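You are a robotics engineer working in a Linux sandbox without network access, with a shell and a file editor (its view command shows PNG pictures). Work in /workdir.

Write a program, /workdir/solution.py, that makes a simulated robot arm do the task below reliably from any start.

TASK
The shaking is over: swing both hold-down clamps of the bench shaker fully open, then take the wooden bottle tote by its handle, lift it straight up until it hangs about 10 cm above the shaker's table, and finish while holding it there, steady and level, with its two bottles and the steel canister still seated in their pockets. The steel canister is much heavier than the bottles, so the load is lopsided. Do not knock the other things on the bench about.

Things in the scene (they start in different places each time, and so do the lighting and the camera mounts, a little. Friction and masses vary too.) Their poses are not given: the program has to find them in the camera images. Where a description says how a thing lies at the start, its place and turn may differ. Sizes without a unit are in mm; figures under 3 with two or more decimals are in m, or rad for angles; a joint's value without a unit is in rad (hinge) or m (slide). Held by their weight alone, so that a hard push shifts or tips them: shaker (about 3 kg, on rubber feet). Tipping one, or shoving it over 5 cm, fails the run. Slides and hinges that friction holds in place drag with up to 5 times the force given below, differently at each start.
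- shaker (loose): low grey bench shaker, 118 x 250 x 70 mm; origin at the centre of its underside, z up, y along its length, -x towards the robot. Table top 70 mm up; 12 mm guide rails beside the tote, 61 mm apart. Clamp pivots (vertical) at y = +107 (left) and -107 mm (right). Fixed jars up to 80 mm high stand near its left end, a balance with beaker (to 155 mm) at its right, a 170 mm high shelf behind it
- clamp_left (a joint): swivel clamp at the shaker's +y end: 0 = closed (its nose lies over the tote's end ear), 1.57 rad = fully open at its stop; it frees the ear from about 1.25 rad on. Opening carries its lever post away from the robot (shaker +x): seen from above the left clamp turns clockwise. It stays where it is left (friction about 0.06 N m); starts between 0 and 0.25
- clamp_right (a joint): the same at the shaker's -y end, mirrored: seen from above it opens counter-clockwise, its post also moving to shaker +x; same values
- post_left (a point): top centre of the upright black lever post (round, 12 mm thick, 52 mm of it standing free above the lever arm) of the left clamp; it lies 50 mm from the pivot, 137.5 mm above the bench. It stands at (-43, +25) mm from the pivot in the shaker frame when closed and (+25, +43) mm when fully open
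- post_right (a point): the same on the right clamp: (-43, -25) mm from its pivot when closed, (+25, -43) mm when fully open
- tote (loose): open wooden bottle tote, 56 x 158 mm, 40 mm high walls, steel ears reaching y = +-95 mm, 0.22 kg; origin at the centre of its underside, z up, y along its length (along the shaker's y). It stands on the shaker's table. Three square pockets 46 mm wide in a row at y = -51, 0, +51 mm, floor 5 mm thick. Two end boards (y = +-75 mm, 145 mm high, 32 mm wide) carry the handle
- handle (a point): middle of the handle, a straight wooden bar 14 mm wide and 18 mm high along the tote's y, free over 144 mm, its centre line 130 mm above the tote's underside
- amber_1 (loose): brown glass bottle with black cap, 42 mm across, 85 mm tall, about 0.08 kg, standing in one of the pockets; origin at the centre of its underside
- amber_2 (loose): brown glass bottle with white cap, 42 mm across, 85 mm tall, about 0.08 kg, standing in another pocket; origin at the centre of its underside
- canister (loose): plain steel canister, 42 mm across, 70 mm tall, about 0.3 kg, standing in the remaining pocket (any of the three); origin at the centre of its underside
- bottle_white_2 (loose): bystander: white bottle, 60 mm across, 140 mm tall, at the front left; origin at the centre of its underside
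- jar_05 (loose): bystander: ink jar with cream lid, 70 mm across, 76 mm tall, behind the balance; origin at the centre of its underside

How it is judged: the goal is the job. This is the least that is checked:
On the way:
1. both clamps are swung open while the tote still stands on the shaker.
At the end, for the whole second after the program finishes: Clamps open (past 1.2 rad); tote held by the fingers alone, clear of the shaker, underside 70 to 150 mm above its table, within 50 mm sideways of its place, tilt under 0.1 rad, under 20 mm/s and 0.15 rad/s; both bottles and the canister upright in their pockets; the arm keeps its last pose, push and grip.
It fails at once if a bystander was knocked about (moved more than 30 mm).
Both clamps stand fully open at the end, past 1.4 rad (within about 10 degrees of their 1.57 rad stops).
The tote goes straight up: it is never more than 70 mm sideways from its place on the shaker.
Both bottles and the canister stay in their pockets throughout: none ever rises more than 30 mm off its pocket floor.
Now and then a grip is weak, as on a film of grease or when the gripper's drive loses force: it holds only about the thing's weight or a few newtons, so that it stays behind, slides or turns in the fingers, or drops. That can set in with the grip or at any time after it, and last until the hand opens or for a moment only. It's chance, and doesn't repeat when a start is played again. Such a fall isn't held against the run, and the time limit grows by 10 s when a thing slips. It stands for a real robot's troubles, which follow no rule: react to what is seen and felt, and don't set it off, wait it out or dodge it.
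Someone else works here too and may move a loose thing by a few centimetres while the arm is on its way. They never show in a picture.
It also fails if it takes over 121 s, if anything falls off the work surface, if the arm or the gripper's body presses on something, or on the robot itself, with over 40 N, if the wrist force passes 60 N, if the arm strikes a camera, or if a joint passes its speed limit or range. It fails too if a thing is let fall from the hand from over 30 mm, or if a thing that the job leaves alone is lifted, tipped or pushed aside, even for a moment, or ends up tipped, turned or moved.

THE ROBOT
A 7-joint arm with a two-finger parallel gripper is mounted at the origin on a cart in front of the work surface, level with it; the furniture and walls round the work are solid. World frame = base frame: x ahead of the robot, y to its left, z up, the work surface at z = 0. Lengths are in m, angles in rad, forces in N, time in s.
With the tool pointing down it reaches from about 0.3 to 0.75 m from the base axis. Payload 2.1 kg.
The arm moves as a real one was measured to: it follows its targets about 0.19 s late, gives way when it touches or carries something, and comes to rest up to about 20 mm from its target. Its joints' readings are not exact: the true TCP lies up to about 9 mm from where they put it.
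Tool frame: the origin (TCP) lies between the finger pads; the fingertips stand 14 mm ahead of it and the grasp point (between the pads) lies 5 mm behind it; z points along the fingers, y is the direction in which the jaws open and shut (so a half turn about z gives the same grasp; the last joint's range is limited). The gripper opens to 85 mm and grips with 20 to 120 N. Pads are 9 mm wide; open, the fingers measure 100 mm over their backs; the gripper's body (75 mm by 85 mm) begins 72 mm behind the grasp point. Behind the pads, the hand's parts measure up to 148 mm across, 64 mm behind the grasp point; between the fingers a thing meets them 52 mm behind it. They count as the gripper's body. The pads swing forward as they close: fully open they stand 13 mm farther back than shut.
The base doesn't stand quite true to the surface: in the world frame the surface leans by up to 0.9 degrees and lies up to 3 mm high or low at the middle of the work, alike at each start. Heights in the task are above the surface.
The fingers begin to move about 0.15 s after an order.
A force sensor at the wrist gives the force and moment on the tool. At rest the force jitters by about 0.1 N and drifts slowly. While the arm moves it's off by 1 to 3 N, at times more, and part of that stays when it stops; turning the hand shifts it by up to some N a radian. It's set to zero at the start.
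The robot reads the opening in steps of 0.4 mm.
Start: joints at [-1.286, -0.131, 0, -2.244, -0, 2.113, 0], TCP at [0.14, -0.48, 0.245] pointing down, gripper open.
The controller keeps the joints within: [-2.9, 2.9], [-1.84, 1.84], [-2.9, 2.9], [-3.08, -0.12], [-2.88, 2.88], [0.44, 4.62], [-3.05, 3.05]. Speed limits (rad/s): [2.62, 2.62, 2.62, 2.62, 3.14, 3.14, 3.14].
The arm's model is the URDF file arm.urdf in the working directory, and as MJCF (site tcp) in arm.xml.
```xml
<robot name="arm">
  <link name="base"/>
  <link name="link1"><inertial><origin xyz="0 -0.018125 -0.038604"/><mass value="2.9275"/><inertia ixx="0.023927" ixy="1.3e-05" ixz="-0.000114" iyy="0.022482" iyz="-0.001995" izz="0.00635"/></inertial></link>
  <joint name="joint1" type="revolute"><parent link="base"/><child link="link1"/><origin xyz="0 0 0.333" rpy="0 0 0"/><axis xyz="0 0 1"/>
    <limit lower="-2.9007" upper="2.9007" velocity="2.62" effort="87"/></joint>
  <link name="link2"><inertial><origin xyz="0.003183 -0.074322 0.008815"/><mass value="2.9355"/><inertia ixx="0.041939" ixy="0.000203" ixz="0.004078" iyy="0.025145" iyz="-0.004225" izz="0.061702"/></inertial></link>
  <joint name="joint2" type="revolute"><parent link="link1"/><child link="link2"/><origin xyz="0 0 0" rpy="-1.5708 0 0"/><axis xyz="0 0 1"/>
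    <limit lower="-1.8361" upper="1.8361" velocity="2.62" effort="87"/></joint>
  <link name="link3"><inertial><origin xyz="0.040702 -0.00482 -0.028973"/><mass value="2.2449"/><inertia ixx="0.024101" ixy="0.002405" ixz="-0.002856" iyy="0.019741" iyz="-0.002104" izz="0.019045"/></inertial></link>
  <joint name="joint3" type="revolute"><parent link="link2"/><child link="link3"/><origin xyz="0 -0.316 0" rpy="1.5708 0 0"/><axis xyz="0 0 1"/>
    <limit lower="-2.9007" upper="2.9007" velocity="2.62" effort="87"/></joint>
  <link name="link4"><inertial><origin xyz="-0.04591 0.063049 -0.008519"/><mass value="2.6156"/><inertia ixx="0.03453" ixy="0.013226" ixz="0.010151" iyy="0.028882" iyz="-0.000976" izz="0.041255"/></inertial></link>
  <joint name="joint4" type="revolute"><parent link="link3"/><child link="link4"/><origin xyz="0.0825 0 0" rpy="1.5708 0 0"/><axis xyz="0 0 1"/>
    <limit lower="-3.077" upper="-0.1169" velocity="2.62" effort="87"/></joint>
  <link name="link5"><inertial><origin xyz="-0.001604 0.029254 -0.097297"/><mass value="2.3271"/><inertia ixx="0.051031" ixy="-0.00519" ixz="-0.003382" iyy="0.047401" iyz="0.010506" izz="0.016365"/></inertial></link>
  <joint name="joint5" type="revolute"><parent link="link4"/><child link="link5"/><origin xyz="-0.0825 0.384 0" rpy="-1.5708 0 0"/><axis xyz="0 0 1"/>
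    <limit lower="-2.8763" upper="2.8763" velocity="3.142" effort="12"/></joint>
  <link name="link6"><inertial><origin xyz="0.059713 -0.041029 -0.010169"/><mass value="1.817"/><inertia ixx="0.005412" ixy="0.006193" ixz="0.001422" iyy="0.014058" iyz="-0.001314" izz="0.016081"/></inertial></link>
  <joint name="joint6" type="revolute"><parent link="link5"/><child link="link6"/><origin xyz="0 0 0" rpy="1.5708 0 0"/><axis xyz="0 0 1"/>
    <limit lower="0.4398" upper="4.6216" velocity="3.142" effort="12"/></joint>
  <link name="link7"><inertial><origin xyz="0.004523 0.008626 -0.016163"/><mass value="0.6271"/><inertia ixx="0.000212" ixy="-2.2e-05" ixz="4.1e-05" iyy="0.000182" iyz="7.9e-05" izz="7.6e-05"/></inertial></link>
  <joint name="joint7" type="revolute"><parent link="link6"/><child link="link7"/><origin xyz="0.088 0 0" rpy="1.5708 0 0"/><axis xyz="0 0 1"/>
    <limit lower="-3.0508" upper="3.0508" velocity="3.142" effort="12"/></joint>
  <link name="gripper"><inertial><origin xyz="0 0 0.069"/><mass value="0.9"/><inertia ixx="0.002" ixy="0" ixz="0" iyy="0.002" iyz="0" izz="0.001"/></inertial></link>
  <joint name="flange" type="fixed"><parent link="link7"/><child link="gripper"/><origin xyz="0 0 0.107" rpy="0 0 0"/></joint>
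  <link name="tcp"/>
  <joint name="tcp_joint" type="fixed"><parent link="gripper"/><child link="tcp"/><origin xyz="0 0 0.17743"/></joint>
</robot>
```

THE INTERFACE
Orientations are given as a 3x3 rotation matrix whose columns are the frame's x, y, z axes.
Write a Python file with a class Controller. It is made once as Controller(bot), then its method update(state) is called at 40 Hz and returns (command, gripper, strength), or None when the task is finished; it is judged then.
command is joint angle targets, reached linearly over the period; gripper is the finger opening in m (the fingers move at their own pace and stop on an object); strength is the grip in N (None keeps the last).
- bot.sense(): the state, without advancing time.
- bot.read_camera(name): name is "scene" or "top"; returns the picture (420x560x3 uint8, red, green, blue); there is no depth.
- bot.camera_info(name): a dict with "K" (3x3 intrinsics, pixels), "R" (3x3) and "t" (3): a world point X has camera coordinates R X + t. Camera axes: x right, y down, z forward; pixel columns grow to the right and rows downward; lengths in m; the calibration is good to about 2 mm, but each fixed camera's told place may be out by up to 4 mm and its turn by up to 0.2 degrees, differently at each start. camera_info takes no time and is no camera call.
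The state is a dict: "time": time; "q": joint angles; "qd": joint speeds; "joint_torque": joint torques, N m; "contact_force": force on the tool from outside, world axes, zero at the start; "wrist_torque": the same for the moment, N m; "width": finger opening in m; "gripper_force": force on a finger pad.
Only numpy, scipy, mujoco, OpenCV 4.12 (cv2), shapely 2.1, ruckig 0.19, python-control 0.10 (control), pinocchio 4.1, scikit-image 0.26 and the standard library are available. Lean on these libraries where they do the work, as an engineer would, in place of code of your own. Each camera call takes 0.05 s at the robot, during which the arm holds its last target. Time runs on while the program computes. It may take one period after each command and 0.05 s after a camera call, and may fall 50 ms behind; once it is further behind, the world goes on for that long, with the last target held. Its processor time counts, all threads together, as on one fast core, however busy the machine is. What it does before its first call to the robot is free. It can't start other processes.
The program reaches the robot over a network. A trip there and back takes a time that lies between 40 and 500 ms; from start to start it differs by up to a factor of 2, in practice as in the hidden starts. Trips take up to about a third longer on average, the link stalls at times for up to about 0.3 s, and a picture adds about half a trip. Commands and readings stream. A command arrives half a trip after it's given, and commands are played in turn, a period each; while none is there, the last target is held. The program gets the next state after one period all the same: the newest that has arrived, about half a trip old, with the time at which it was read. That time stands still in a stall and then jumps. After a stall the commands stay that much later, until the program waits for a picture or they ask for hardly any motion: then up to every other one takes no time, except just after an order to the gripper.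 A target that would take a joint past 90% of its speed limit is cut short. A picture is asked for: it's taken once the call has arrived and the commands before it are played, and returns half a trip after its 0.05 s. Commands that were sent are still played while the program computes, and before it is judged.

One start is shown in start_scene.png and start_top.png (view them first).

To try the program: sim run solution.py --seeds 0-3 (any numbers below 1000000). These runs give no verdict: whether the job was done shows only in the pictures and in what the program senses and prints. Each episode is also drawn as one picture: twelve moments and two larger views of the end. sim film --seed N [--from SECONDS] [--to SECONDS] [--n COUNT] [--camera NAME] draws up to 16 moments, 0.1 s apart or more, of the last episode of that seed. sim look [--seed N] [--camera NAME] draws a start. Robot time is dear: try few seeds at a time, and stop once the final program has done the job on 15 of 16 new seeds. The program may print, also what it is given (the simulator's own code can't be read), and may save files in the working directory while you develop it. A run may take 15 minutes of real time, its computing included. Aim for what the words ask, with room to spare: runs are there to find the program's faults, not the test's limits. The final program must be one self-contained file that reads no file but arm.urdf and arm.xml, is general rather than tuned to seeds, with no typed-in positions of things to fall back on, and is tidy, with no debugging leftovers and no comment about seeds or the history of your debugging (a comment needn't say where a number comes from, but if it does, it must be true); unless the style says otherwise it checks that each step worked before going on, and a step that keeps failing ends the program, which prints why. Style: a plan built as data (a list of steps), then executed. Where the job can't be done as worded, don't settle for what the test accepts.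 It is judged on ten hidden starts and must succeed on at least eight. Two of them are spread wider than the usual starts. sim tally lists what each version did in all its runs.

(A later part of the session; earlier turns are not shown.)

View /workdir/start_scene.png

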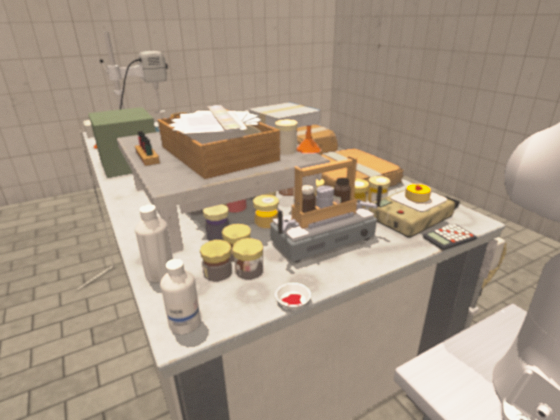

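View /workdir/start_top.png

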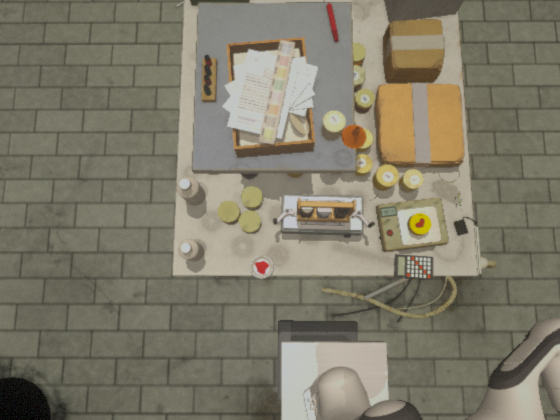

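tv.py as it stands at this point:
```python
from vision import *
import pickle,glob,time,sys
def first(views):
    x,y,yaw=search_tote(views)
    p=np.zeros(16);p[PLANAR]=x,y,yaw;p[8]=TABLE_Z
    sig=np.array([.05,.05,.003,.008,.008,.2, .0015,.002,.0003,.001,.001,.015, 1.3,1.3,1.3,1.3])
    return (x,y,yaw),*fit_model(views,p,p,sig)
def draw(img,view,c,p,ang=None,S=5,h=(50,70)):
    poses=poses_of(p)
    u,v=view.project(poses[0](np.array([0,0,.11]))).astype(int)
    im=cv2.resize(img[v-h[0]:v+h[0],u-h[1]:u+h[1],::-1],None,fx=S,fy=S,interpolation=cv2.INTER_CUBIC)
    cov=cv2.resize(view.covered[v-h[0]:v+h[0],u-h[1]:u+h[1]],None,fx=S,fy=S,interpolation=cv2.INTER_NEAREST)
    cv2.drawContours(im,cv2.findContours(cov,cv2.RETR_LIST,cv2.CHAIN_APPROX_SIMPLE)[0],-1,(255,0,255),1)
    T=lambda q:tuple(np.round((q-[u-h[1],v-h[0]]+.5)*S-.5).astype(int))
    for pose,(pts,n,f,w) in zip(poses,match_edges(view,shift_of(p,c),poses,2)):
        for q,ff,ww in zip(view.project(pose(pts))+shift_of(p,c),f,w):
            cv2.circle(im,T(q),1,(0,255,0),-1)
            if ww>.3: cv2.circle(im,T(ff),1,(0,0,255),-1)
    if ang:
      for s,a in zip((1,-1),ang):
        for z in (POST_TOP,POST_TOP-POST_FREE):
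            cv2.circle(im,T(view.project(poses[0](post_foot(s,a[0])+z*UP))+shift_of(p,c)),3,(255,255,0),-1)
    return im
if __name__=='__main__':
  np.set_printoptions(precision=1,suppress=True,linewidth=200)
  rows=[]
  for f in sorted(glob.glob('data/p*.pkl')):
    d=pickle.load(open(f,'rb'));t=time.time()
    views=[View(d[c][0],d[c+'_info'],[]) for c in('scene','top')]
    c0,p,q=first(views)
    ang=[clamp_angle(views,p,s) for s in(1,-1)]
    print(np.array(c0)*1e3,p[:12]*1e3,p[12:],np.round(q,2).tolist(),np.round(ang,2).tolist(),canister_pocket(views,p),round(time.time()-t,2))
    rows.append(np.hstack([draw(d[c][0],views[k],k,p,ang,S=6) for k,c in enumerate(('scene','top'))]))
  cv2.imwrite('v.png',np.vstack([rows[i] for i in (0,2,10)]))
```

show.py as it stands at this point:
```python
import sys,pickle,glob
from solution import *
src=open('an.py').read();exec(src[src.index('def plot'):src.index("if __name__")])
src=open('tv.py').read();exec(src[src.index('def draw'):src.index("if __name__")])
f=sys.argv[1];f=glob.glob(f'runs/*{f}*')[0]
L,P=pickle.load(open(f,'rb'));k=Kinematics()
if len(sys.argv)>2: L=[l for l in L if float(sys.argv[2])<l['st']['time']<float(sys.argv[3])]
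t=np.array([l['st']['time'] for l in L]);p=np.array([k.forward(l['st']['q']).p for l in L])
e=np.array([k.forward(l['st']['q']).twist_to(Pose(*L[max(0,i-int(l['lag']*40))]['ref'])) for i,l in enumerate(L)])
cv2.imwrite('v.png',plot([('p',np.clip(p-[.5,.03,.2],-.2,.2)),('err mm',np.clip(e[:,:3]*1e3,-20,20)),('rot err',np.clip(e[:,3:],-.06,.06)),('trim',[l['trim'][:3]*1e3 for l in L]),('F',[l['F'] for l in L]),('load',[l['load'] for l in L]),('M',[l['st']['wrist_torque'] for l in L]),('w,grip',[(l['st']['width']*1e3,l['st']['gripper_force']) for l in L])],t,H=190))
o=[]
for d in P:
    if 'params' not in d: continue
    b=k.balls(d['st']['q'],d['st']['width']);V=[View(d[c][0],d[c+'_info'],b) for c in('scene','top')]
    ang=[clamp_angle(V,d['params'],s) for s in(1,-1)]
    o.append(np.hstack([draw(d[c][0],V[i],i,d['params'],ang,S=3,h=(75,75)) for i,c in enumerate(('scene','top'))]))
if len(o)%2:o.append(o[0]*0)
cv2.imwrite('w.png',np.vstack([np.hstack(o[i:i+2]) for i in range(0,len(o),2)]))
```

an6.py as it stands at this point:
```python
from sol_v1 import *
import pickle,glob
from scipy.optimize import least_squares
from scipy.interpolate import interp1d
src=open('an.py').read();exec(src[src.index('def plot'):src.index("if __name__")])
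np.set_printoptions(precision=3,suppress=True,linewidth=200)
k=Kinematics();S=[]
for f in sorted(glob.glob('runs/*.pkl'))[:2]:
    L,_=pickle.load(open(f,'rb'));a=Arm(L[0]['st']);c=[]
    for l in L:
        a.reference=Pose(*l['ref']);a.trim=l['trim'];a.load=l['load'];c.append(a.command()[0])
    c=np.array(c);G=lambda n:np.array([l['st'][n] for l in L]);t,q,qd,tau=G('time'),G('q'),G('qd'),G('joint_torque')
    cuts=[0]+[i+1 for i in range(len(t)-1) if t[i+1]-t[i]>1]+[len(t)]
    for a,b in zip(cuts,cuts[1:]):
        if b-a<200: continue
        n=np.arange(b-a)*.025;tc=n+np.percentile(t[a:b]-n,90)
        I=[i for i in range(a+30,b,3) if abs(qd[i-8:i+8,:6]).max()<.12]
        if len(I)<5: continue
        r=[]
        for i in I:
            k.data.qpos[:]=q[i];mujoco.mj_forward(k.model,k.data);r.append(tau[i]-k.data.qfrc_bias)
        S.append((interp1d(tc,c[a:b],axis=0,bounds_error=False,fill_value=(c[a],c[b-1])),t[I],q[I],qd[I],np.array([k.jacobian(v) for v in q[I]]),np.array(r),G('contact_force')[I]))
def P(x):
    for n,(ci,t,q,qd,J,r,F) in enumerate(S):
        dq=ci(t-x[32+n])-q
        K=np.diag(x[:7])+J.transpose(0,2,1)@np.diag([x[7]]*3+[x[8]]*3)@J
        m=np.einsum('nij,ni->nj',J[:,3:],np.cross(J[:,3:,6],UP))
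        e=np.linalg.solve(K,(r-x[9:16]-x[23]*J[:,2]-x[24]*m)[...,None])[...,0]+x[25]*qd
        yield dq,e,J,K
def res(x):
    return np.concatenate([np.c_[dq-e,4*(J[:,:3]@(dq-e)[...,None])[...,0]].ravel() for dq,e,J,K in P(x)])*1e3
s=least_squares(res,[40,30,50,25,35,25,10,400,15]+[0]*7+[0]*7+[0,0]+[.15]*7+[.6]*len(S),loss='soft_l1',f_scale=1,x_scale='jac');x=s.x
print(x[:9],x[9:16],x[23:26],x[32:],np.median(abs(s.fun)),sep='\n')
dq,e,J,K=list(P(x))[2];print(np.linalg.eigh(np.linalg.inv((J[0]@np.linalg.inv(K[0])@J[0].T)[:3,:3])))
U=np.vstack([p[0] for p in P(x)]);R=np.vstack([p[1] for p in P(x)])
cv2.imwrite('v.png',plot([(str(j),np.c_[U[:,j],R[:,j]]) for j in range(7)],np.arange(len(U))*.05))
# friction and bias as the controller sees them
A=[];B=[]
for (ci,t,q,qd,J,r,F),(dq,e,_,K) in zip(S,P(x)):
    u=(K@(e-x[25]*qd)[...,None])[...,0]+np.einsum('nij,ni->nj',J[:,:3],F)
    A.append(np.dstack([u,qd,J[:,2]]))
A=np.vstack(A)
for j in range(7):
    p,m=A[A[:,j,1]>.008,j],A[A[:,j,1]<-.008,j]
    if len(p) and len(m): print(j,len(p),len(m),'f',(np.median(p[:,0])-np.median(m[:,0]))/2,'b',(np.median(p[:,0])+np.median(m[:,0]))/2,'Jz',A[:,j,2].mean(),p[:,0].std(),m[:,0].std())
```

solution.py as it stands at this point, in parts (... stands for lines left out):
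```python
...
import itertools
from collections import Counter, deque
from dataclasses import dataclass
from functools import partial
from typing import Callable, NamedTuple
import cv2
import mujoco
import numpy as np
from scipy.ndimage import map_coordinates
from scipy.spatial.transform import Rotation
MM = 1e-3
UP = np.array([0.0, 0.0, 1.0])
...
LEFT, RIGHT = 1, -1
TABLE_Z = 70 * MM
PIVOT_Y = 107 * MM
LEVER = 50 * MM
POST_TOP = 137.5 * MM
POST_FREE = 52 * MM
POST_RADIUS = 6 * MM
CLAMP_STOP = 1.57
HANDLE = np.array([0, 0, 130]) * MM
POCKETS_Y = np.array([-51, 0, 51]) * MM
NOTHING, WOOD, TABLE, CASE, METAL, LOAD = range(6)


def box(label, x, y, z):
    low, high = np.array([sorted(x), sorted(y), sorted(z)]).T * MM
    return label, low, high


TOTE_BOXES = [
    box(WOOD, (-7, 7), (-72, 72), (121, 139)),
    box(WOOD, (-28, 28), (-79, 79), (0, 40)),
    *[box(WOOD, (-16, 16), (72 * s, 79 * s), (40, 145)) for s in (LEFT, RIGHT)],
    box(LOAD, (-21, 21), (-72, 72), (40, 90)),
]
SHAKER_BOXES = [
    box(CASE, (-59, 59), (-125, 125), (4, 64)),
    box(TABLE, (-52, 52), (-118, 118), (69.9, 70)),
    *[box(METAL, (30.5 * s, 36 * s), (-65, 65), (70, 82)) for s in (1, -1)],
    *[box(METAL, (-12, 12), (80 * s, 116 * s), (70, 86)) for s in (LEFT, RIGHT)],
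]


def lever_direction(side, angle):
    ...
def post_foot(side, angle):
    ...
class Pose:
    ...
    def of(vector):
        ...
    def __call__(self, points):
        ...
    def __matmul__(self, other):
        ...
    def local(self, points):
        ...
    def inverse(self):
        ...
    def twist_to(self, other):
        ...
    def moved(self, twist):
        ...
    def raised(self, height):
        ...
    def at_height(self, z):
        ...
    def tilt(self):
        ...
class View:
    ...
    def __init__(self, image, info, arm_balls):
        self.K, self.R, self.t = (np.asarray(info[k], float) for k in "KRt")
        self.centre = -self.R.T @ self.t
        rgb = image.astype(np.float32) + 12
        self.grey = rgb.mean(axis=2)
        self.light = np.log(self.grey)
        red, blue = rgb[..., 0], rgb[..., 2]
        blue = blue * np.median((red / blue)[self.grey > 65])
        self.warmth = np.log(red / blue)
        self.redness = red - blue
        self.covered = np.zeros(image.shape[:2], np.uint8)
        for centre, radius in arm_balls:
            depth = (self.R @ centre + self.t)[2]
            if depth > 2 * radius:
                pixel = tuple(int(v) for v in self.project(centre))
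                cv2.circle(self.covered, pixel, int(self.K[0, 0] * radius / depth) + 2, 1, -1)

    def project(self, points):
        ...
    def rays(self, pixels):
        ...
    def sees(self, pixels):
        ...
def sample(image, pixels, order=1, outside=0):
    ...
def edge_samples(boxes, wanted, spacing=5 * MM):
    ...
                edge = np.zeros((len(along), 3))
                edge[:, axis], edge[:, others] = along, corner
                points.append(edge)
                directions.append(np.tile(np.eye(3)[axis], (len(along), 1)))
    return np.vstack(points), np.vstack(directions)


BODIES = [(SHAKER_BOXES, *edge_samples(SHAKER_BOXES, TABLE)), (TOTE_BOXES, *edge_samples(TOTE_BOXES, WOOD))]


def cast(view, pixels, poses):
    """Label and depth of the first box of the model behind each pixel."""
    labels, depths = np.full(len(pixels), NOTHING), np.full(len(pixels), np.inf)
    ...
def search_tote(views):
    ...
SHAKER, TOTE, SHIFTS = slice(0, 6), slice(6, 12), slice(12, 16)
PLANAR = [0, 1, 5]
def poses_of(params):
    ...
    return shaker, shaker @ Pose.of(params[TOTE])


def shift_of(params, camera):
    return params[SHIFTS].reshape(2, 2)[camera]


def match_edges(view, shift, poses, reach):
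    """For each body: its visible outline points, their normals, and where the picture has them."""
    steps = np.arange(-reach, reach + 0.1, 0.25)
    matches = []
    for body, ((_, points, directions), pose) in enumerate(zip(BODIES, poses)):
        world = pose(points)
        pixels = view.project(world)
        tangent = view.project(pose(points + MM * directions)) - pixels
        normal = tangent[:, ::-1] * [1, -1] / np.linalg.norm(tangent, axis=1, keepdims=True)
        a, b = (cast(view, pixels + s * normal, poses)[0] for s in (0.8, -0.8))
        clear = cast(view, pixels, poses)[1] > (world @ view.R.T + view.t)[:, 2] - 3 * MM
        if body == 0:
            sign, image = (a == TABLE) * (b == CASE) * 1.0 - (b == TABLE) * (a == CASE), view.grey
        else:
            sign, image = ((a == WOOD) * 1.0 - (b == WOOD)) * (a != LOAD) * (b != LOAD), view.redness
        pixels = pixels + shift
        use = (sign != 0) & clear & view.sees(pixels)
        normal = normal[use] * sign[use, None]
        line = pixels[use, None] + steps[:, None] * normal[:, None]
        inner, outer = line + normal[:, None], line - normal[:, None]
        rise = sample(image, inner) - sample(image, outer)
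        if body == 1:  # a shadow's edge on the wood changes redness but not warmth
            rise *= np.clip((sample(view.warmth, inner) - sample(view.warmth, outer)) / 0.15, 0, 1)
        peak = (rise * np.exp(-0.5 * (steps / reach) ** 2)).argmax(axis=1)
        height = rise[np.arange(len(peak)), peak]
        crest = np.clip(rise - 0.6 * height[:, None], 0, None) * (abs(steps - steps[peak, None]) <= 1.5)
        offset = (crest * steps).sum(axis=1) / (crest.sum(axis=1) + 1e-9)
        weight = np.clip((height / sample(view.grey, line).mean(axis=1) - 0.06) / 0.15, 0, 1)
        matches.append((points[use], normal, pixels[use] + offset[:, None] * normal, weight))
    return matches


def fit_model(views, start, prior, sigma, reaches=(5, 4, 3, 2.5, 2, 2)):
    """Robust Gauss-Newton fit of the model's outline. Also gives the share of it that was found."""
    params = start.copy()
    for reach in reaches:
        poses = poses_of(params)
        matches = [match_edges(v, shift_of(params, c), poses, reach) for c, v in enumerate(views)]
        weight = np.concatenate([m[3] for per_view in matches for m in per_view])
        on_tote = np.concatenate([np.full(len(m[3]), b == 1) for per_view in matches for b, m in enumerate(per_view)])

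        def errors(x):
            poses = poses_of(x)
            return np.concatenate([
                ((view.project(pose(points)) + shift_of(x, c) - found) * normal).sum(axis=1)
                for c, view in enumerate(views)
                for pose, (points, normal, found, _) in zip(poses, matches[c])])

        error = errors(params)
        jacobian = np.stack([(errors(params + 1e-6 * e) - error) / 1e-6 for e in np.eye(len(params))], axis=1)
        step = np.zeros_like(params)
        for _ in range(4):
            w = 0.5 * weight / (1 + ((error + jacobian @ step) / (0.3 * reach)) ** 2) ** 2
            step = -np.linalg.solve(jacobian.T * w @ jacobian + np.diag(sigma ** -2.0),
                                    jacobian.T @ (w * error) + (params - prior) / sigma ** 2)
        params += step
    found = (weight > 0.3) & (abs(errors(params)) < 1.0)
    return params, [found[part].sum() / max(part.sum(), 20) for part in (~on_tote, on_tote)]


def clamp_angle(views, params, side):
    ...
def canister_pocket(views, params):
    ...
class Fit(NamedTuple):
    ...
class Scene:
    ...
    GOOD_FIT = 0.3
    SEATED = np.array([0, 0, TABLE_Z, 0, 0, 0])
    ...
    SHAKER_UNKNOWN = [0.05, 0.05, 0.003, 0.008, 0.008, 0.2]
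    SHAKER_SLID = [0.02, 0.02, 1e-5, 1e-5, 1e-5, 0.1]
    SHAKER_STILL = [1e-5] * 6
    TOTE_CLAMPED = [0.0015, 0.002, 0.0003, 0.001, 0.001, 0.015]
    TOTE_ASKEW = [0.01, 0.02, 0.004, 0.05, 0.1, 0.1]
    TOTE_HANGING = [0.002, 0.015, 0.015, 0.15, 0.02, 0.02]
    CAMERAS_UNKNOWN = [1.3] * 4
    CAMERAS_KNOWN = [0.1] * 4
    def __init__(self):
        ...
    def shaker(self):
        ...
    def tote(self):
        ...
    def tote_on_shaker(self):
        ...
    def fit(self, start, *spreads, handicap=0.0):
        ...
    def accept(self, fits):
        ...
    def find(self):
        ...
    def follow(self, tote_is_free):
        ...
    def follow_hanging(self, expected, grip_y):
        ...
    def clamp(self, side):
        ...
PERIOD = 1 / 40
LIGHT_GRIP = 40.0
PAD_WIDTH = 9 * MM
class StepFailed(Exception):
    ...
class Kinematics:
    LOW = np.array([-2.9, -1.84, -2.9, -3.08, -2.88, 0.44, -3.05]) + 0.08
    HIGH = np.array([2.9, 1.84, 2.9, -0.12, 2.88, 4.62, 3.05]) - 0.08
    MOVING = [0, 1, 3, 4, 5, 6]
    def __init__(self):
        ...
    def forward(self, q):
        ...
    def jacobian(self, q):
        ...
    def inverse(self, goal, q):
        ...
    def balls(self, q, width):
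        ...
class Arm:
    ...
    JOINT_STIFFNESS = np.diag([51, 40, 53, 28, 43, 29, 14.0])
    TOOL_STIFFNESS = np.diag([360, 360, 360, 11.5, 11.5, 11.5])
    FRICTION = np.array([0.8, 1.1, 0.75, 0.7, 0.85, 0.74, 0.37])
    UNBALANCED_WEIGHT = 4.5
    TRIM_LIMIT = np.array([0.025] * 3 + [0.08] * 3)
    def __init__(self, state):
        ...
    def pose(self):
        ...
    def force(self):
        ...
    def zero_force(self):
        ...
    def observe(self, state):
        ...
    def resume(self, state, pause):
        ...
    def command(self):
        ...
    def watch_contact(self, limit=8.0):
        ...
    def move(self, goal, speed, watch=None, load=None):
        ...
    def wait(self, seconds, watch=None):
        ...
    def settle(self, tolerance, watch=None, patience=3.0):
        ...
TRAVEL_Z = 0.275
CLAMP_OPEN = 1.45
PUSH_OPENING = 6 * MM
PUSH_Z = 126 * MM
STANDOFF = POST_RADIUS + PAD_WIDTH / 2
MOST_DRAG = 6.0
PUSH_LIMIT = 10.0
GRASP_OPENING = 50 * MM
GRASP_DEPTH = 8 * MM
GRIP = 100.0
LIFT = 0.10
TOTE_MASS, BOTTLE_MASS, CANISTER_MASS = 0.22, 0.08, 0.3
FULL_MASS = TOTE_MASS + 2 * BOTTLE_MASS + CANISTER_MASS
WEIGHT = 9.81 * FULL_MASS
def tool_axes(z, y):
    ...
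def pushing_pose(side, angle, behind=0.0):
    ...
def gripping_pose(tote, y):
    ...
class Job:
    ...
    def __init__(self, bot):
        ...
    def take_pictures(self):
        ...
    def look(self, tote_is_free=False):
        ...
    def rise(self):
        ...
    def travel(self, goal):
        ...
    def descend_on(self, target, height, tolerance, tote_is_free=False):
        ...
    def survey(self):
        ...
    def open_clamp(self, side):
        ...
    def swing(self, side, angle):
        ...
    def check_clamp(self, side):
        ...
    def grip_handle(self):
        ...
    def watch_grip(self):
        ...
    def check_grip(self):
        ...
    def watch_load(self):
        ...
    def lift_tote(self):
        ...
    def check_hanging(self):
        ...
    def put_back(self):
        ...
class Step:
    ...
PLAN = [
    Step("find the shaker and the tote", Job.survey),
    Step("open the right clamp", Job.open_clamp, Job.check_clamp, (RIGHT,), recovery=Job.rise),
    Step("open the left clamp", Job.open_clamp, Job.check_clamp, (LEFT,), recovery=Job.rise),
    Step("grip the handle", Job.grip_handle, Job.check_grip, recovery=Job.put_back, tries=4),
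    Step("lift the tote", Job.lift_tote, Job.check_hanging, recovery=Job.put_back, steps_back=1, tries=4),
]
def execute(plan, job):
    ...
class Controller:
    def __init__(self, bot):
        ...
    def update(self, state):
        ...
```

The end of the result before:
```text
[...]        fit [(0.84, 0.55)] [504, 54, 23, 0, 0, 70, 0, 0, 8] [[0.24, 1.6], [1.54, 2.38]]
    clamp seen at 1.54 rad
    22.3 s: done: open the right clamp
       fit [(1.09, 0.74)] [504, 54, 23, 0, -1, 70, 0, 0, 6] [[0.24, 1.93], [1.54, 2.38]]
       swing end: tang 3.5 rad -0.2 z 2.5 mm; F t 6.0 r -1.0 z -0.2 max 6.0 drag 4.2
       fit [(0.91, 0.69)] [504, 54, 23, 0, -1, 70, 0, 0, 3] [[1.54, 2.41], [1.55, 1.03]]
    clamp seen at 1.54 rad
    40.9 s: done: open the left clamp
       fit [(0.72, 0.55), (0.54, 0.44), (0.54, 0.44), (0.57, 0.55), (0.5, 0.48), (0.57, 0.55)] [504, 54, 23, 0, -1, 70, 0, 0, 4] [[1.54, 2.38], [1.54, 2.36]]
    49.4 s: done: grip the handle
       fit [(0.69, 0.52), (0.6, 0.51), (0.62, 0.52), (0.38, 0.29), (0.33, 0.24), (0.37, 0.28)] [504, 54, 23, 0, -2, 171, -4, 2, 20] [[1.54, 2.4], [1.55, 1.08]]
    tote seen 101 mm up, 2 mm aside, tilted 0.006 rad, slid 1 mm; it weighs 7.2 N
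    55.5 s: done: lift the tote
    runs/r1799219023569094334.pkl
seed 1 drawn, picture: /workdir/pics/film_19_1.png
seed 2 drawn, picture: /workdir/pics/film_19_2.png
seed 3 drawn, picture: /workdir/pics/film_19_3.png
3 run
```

```bash
cd /workdir; cat > tv4.py <<'E'
import sys,pickle,glob
from solution import *
src=open('tv.py').read();exec(src[src.index('def draw'):src.index("if __name__")])
k=Kinematics();o=[]
for f,ids in (('473069357',(0,5,7)),('959724243',(0,5,6))):
  L,P=pickle.load(open(glob.glob(f'runs/*{f}*')[0],'rb'));r=[]
  for i in ids:
    d=P[i];b=k.balls(d['st']['q'],d['st']['width']);V=View(d['scene'][0],d['scene_info'],b)
    p=d['params'] if i>5 else P[0]['params']
    print(np.round(p,3))
    V0=V
    im=draw(d['scene'][0],V,0,p,None,S=5,h=(85,60))
    r.append(im)
  o.append(np.hstack(r))
cv2.imwrite('v.png',np.vstack(o))
E
python tv4.py
```

View /workdir/v.png

```text
[ 0.503  0.029 -0.     0.004  0.003  0.129 -0.001 -0.001  0.07   0.
  0.     0.007  0.596 -0.089 -0.709  0.013]
[ 0.503  0.029 -0.     0.004  0.003  0.129 -0.001 -0.001  0.07   0.
  0.     0.007  0.596 -0.089 -0.709  0.013]
[ 0.502  0.028 -0.     0.004  0.003  0.168 -0.001 -0.003  0.17   0.013
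 -0.002  0.004  0.627 -0.038 -0.702  0.019]
[ 5.270e-01  5.100e-02 -3.000e-03  4.000e-03  1.000e-03 -1.270e-01
  3.000e-03 -0.000e+00  7.000e-02  0.000e+00  0.000e+00  4.000e-03
  2.170e-01  1.055e+00 -7.000e-03 -4.500e-01]
[ 5.270e-01  5.100e-02 -3.000e-03  4.000e-03  1.000e-03 -1.270e-01
  3.000e-03 -0.000e+00  7.000e-02  0.000e+00  0.000e+00  4.000e-03
  2.170e-01  1.055e+00 -7.000e-03 -4.500e-01]
[ 5.270e-01  5.100e-02 -3.000e-03  4.000e-03  1.000e-03 -1.270e-01
 -0.000e+00  1.000e-03  1.690e-01  1.500e-02  4.000e-03  2.300e-02
  2.110e-01  1.084e+00 -9.000e-03 -4.300e-01]
```

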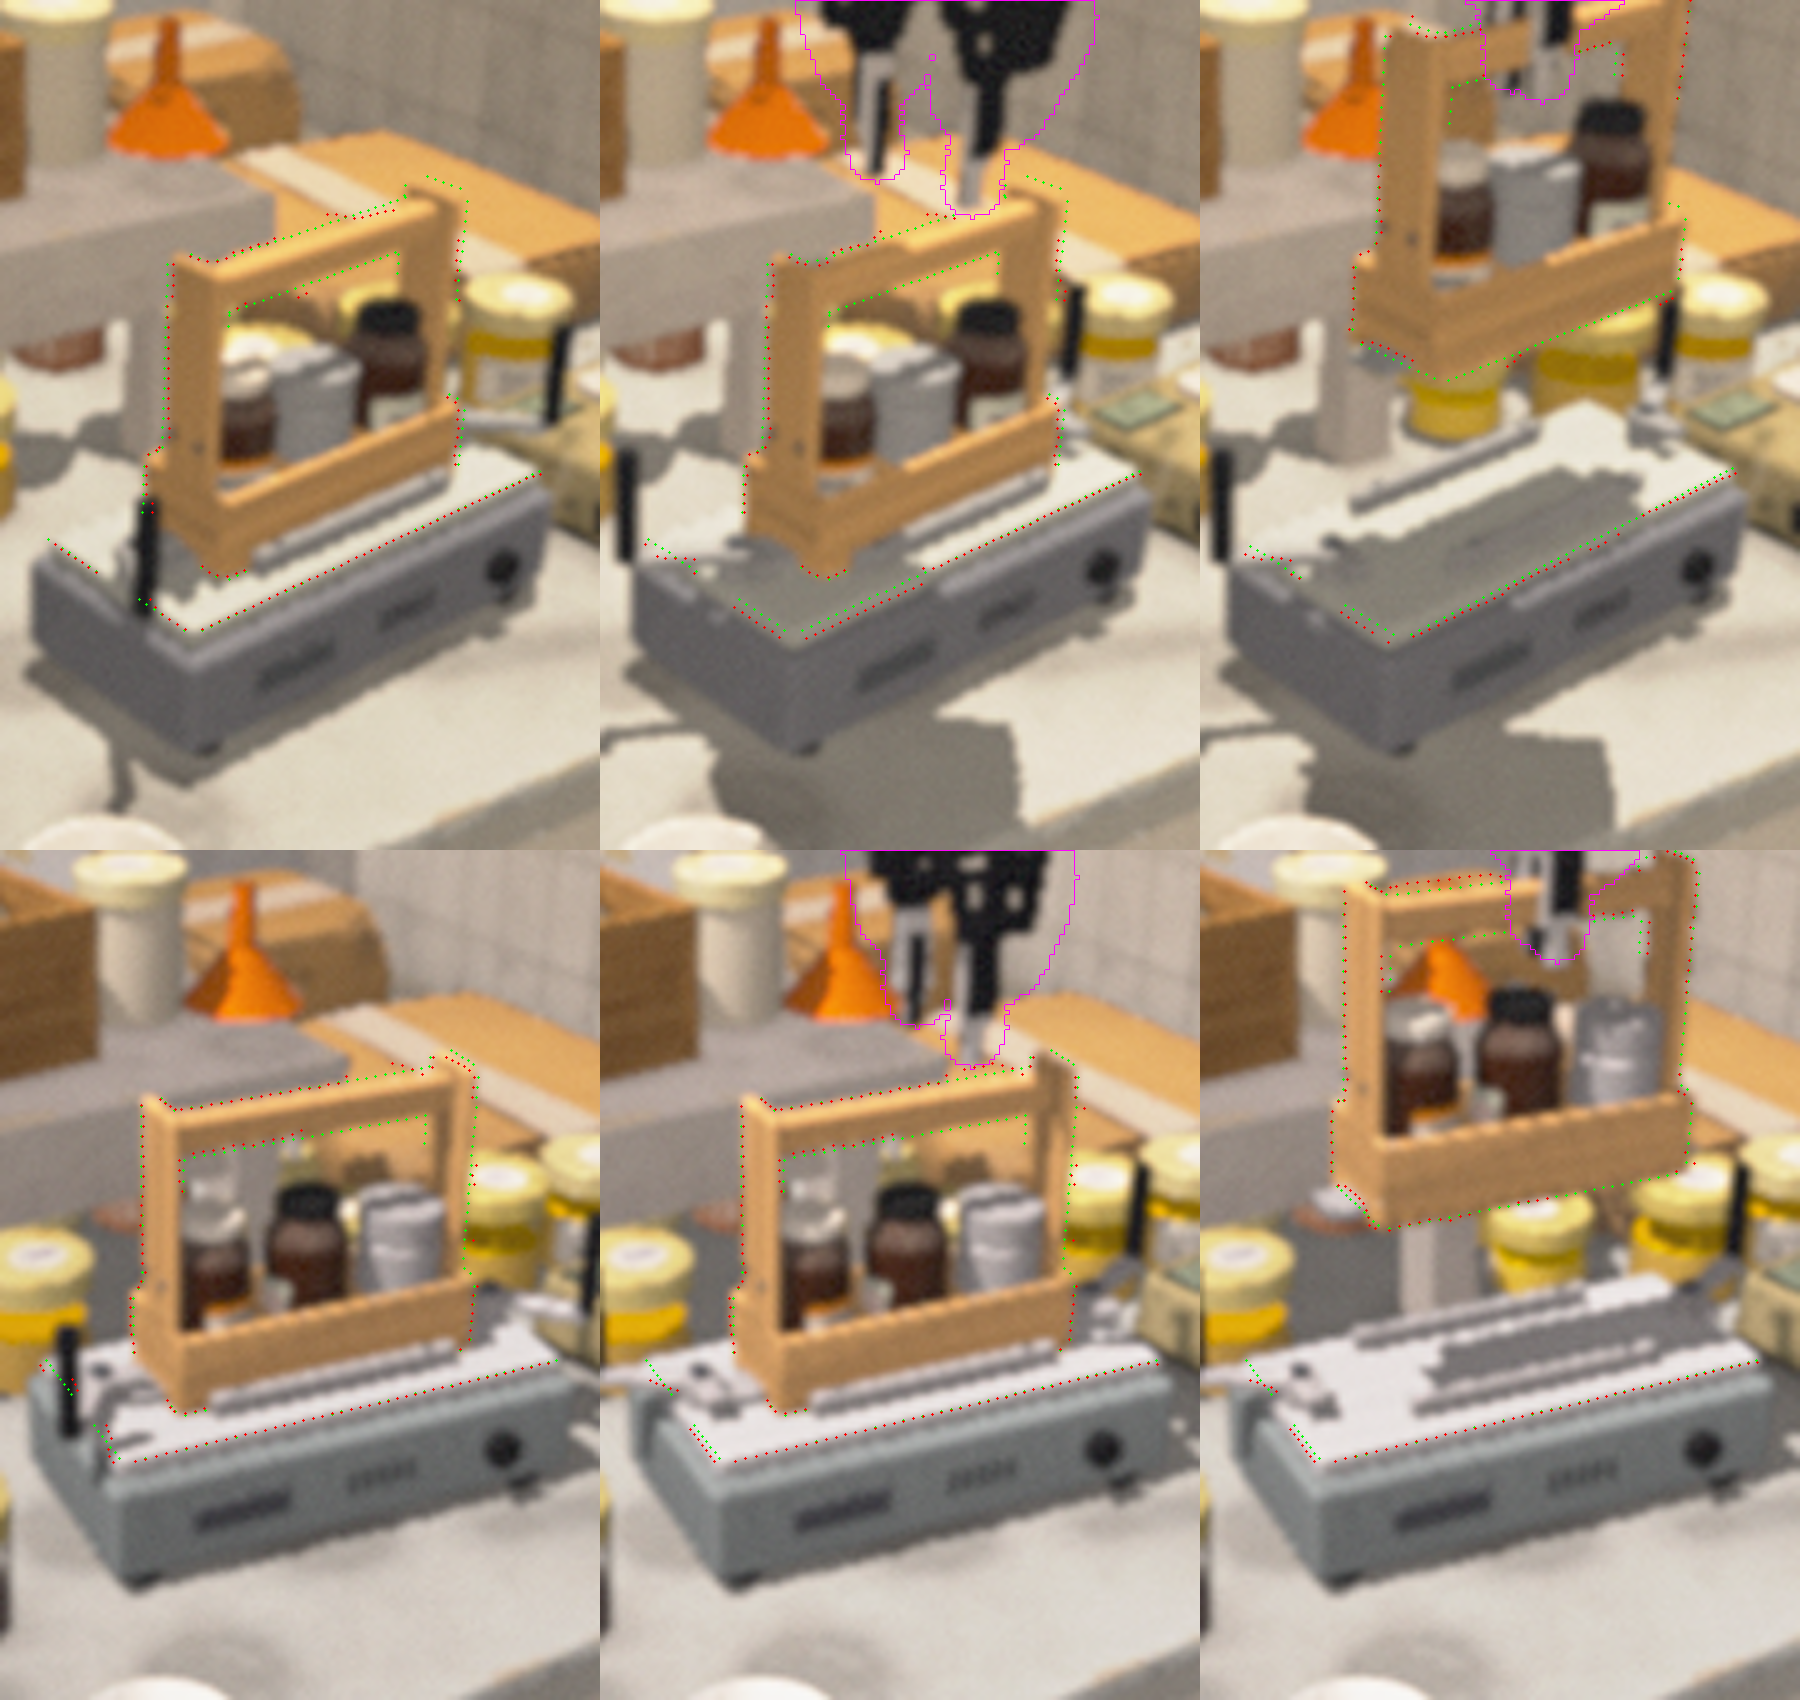

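```bash
cd /workdir; cp solution.py sol_v2.py; cat > ed.py <<'E'
s=open('/workdir/solution.py').read()
def rep(a,b,new):
    global s
    i=s.index(a);j=s.index(b,i);s=s[:i]+new+s[j:]
def sub(a,b):
    global s
    assert s.count(a)==1,a
    s=s.replace(a,b)
def save(): open('/workdir/solution.py','w').write(s)
E
python - <<'E'
exec(open('/workdir/ed.py').read())
rep('TOTE_BOXES = [','SHAKER_BOXES','''TOTE_BOXES = [
    box(WOOD, (-7, 7), (-72, 72), (121, 139)),
    *[box(WOOD, (23 * s, 28 * s), (-79, 79), (0, 40)) for s in (1, -1)],
    *[box(WOOD, (-23, 23), (74 * s, 79 * s), (0, 40)) for s in (LEFT, RIGHT)],
    *[box(WOOD, (-16, 16), (72 * s, 78 * s), (40, 145)) for s in (LEFT, RIGHT)],
    box(LOAD, (-22.5, 22.5), (-71.5, 71.5), (1, 70)),
]
''')
rep('        rgb = image.astype','        self.covered =','''        self.rgb = image.astype(np.float32) + 12
        grey = self.rgb.mean(axis=2)
        self.light = np.log(grey)
        warmth = np.log(self.rgb[..., 0] / self.rgb[..., 2])
        self.warmth = warmth - np.median(warmth[grey > 65])
''')
sub('''    def sees(''','''    def colours(self, pixels):
        return np.stack([sample(self.rgb[..., k], pixels, outside=1) for k in range(3)], axis=-1)

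    def sees(''')
rep('def match_edges','def fit_model','''def table_edge_strength(inner, outer):
    """The shaker's table is brighter than its case."""
    return (inner - outer).mean(axis=-1)


def tote_edge_strength(inner, outer):
    """A step in colour with wood on its inner side; a step in brightness alone counts for less."""
    inside, outside = (np.log(c[..., :1] / c[..., 1:]) * [1.5, 1] for c in (inner, outer))
    wood = np.median(inside[:, inside.shape[1] // 2:].reshape(-1, 2), axis=0)
    off_inside, off_outside = (np.linalg.norm(hue - wood, axis=-1) for hue in (inside, outside))
    return np.linalg.norm(inner - outer, axis=-1) * np.interp(off_outside - off_inside, [-0.05, 0, 0.12], [0, 0.3, 1]) / 1.7


def match_edges(view, shift, poses, reach):
    """For each body: its visible outline points, their normals, where the picture has them, and how surely."""
    steps = np.arange(-reach, reach + 0.1, 0.25)
    matches = []
    for body, ((_, points, directions), pose) in enumerate(zip(BODIES, poses)):
        world = pose(points)
        pixels = view.project(world)
        tangent = view.project(pose(points + MM * directions)) - pixels
        normal = tangent[:, ::-1] * [1, -1] / np.linalg.norm(tangent, axis=1, keepdims=True)
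        a, b = (cast(view, pixels + s * normal, poses)[0] for s in (0.6, -0.6))
        clear = cast(view, pixels, poses)[1] > (world @ view.R.T + view.t)[:, 2] - 3 * MM
        if body == 0:
            sign, strength, sure = (a == TABLE) * (b == CASE) * 1.0 - (b == TABLE) * (a == CASE), table_edge_strength, 0.35
        else:
            sign, strength, sure = (a == WOOD) * 1.0 - (b == WOOD), tote_edge_strength, 0.15
        pixels = pixels + shift
        use = (sign != 0) & clear & view.sees(pixels)
        normal = normal[use] * sign[use, None]
        if not use.any():
            matches.append((points[use], normal, pixels[use], np.zeros(0)))
            continue
        line = pixels[use, None] + steps[:, None] * normal[:, None]
        inner, outer = view.colours(line + normal[:, None]), view.colours(line - normal[:, None])
        rise = strength(inner, outer)
        peak = (rise * np.exp(-0.5 * (steps / reach) ** 2)).argmax(axis=1)
        height = rise[np.arange(len(peak)), peak]
        crest = np.clip(rise - 0.6 * height[:, None], 0, None) * (abs(steps - steps[peak, None]) <= 1.5)
        offset = (crest * steps).sum(axis=1) / (crest.sum(axis=1) + 1e-9)
        weight = np.interp(height / (inner + outer).mean(axis=(1, 2)) * 2, [0.03, sure], [0, 1])
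        matches.append((points[use], normal, pixels[use] + offset[:, None] * normal, weight))
    return matches


''')
save()
E
cat > ev.py <<'E'
import sys,pickle,glob,importlib
S=importlib.import_module(sys.argv[1]);globals().update(vars(S))
np.set_printoptions(precision=1,suppress=True,linewidth=220)
k=Kinematics()
for f in sorted(glob.glob('runs/*.pkl')):
    L,P=pickle.load(open(f,'rb'));sc=Scene();print(f)
    for i,d in enumerate(P[:9]):
        if 'params' not in d: continue
        b=k.balls(d['st']['q'],d['st']['width']);sc.views=[View(d[c][0],d[c+'_info'],b) for c in('scene','top')]
        if i==0: sc.find();p0=sc.params.copy();print('  ',p0[:12]*1e3,p0[12:],np.round([sc.clamp(1),sc.clamp(-1)],2).tolist());continue
        if d['params'][8]<.12:
            a=sc.fit(p0,sc.SHAKER_STILL,sc.TOTE_CLAMPED,sc.CAMERAS_KNOWN);b=sc.fit(p0,sc.SHAKER_SLID,sc.TOTE_CLAMPED,sc.CAMERAS_KNOWN)
            print(f'  |{a.on_tote:.2f} {b.on_tote:.2f}',(b.params-p0)[PLANAR]*1e3,end='')
        else:
            p=p0.copy();p[TOTE]=[0,0,.17,0,0,0];a=sc.fit(p,sc.SHAKER_STILL,sc.TOTE_HANGING,sc.CAMERAS_KNOWN);print(f'\n   hang {a.on_tote:.2f}',a.params[TOTE]*1e3,end='')
    print()
E
python ev.py sol_v2; python ev.py solution; python tv4.py >/dev/null
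```

View /workdir/v.png

```text
runs/r1799218492416902083.pkl
   [ 538.5   30.9   -1.8    2.9    0.4 -151.4    0.1   -0.6   70.1   -0.     0.     1.6] [ 1.3  0.8 -0.8 -1.2] [0.02, 0.13]
  |0.77 0.77 [ 0.   0.1 -1.4]  |0.49 0.46 [-1.2  0.5 -9.6]  |0.72 0.71 [-0.2  0.5  1.3]  |0.70 0.70 [-0.4  0.5 -6.6]  |0.56 0.57 [0.2 0.4 2.5]  |0.60 0.58 [-0.7  0.4 -6.4]
   hang 0.59 [ -1.7  -1.1 171.9  -8.2  -8.5  11. ]
runs/r1799218557144000176.pkl
   [503.   29.3  -0.4   4.1   2.7 128.9  -0.5  -0.6  70.    0.    0.    7.1] [ 0.6 -0.1 -0.7  0. ] [0.09, 0.17]
  |0.69 0.69 [-0.  -0.1 -0.6]  |0.47 0.47 [-0.2  0.6 -2.4]  |0.68 0.67 [-0.1  0.2 -0.5]  |0.70 0.69 [-0.1  0.3 -0.6]  |0.59 0.59 [-0.5 -0.7 -4.5]  |0.45 0.50 [-1.9  0.7 34.8]  |0.38 0.49 [-1.8 -0.7 40.4]  |0.37 0.43 [-3.   0.5 49.1]
runs/r1799219023569094334.pkl
   [504.3  53.8  -0.6   2.    3.2  22.9   0.   -1.4  70.    0.    0.1   6.7] [-0.3  0.   0.5  0.3] [0.24, 0.0]
  |0.75 0.75 [-0.2  0.4 -2.7]  |0.61 0.56 [-1.4  0.4 16.2]  |0.71 0.71 [-0.2  0.2  1. ]  |0.70 0.71 [ 0.5 -0.   1.9]  |0.56 0.44 [-2.3  1.  23.4]
   hang 0.47 [  0.2  -1.8 170.7  -8.1   5.1   9.4]
runs/r1799219053959724243.pkl
   [ 527.    50.7   -3.1    4.5    1.3 -126.7    2.9   -0.4   70.     0.     0.     3.9] [ 0.2  1.1 -0.  -0.5] [0.14, 0.18]
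  |0.80 0.81 [-0.6 -0.   0.9]  |0.62 0.63 [-0.3  0.4 -1.9]  |0.74 0.73 [-0.5  0.4  0.1]  |0.73 0.73 [-0.5  0.1 -2.6]  |0.64 0.64 [-0.5  0.1 -2.5]
   hang 0.43 [  0.2   0.9 167.4  22.4   2.2   6.1]
runs/r1799219056473069357.pkl
   [502.9  29.3  -0.4   3.9   2.8 128.8  -0.5  -0.6  70.    0.    0.    7.3] [ 0.6 -0.1 -0.7  0. ] [0.09, 0.18]
  |0.67 0.67 [-0.   0.  -0.4]  |0.49 0.48 [-0.2  0.5 -0.5]  |0.67 0.67 [-0.1  0.3 -0.2]  |0.59 0.57 [-0.6 -0.6 -4.4]  |0.45 0.50 [-2.1  1.1 36. ]  |0.40 0.53 [-1.6 -1.5 35.7]
   hang 0.34 [  0.2  -7.1 168.3 -11.1   2.1   8.6]
runs/r1799218492416902083.pkl
   [ 535.4   31.8   -0.9    2.3    6.4 -149.9    2.2   -0.4   70.1   -0.     0.1    1.4] [ 1.   0.6 -0.7 -0.6] [0.02, 0.12]
  |0.87 0.87 [-0.3 -0.  -1.3]  |0.82 0.83 [-0.2  0.3 -0.6]  |0.80 0.79 [-0.5  0.4 -2. ]  |0.89 0.89 [-0.2  0.5 -0.3]  |0.86 0.83 [-0.4  0.6 -1.2]  |0.72 0.74 [-0.7  0.2 -5.8]
   hang 0.73 [  0.2  -3.3 168.6  10.3   9.1 -15.4]
runs/r1799218557144000176.pkl
   [503.   29.   -0.2   3.8   3.  127.8   0.4  -1.3  70.    0.    0.1   1.7] [ 0.5 -0.  -0.6 -0.1] [0.09, 0.16]
  |0.76 0.76 [-0.1  0.2 -0.6]  |0.68 0.68 [-0.4  0.9 -5. ]  |0.72 0.72 [-0.2  0.5 -2.8]  |0.73 0.74 [-0.2  0.6 -2.4]  |0.71 0.70 [-0.6 -0.2 -3. ]  |0.67 0.63 [-0.6 -0.2  0.3]  |0.65 0.65 [-1.7 -0.7 18.6]  |0.65 0.66 [-1.4 -0.7 14.7]
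runs/r1799219023569094334.pkl
   [500.7  54.7   0.9  -0.3   5.3  23.    1.7  -0.5  70.1  -0.    0.1   7.6] [-0.6 -0.4  0.8  0.8] [0.23, 0.04]
  |0.77 0.77 [-0.3  0.3 -1.3]  |0.75 0.73 [-0.7  0.5  3.2]  |0.72 0.73 [-0.4  0.2 -1.2]  |0.79 0.79 [ 0.   0.  -0.4]  |0.72 0.64 [ -1.    0.2 -11.4]
   hang 0.75 [  0.2  -1.8 169.6   3.3   2.3   3.4]
runs/r1799219053959724243.pkl
   [ 526.3   51.1   -2.5    2.5    8.  -133.4    2.6   -0.9   70.1    0.     0.2   -3.2] [ 0.1  1.3  0.2 -0.5] [0.11, 0.19]
  |0.87 0.86 [-0.6  0.2  3.3]  |0.87 0.86 [-0.3  0.6  2.6]  |0.83 0.83 [-0.5  0.4  3.5]  |0.87 0.87 [-0.6  0.4  1.1]  |0.84 0.84 [-0.5  0.4  1.5]
   hang 0.78 [ -0.   -0.8 167.8  12.4   4.1   2.8]
runs/r1799219056473069357.pkl
   [502.9  29.   -0.2   3.7   2.8 127.8   0.4  -1.4  70.    0.    0.    1.5] [ 0.5 -0.  -0.5 -0.1] [0.09, 0.18]
  |0.77 0.77 [-0.1  0.2  0.2]  |0.70 0.70 [-0.4  0.9 -6.5]  |0.72 0.72 [-0.2  0.7 -2.4]  |0.72 0.71 [-0.9 -0.1 -3. ]  |0.66 0.66 [-0.7 -0.2  1.7]  |0.66 0.69 [-1.7 -0.9 19.9]
   hang 0.72 [  0.3  -6.8 166.8  -2.   -0.    9.2]
```

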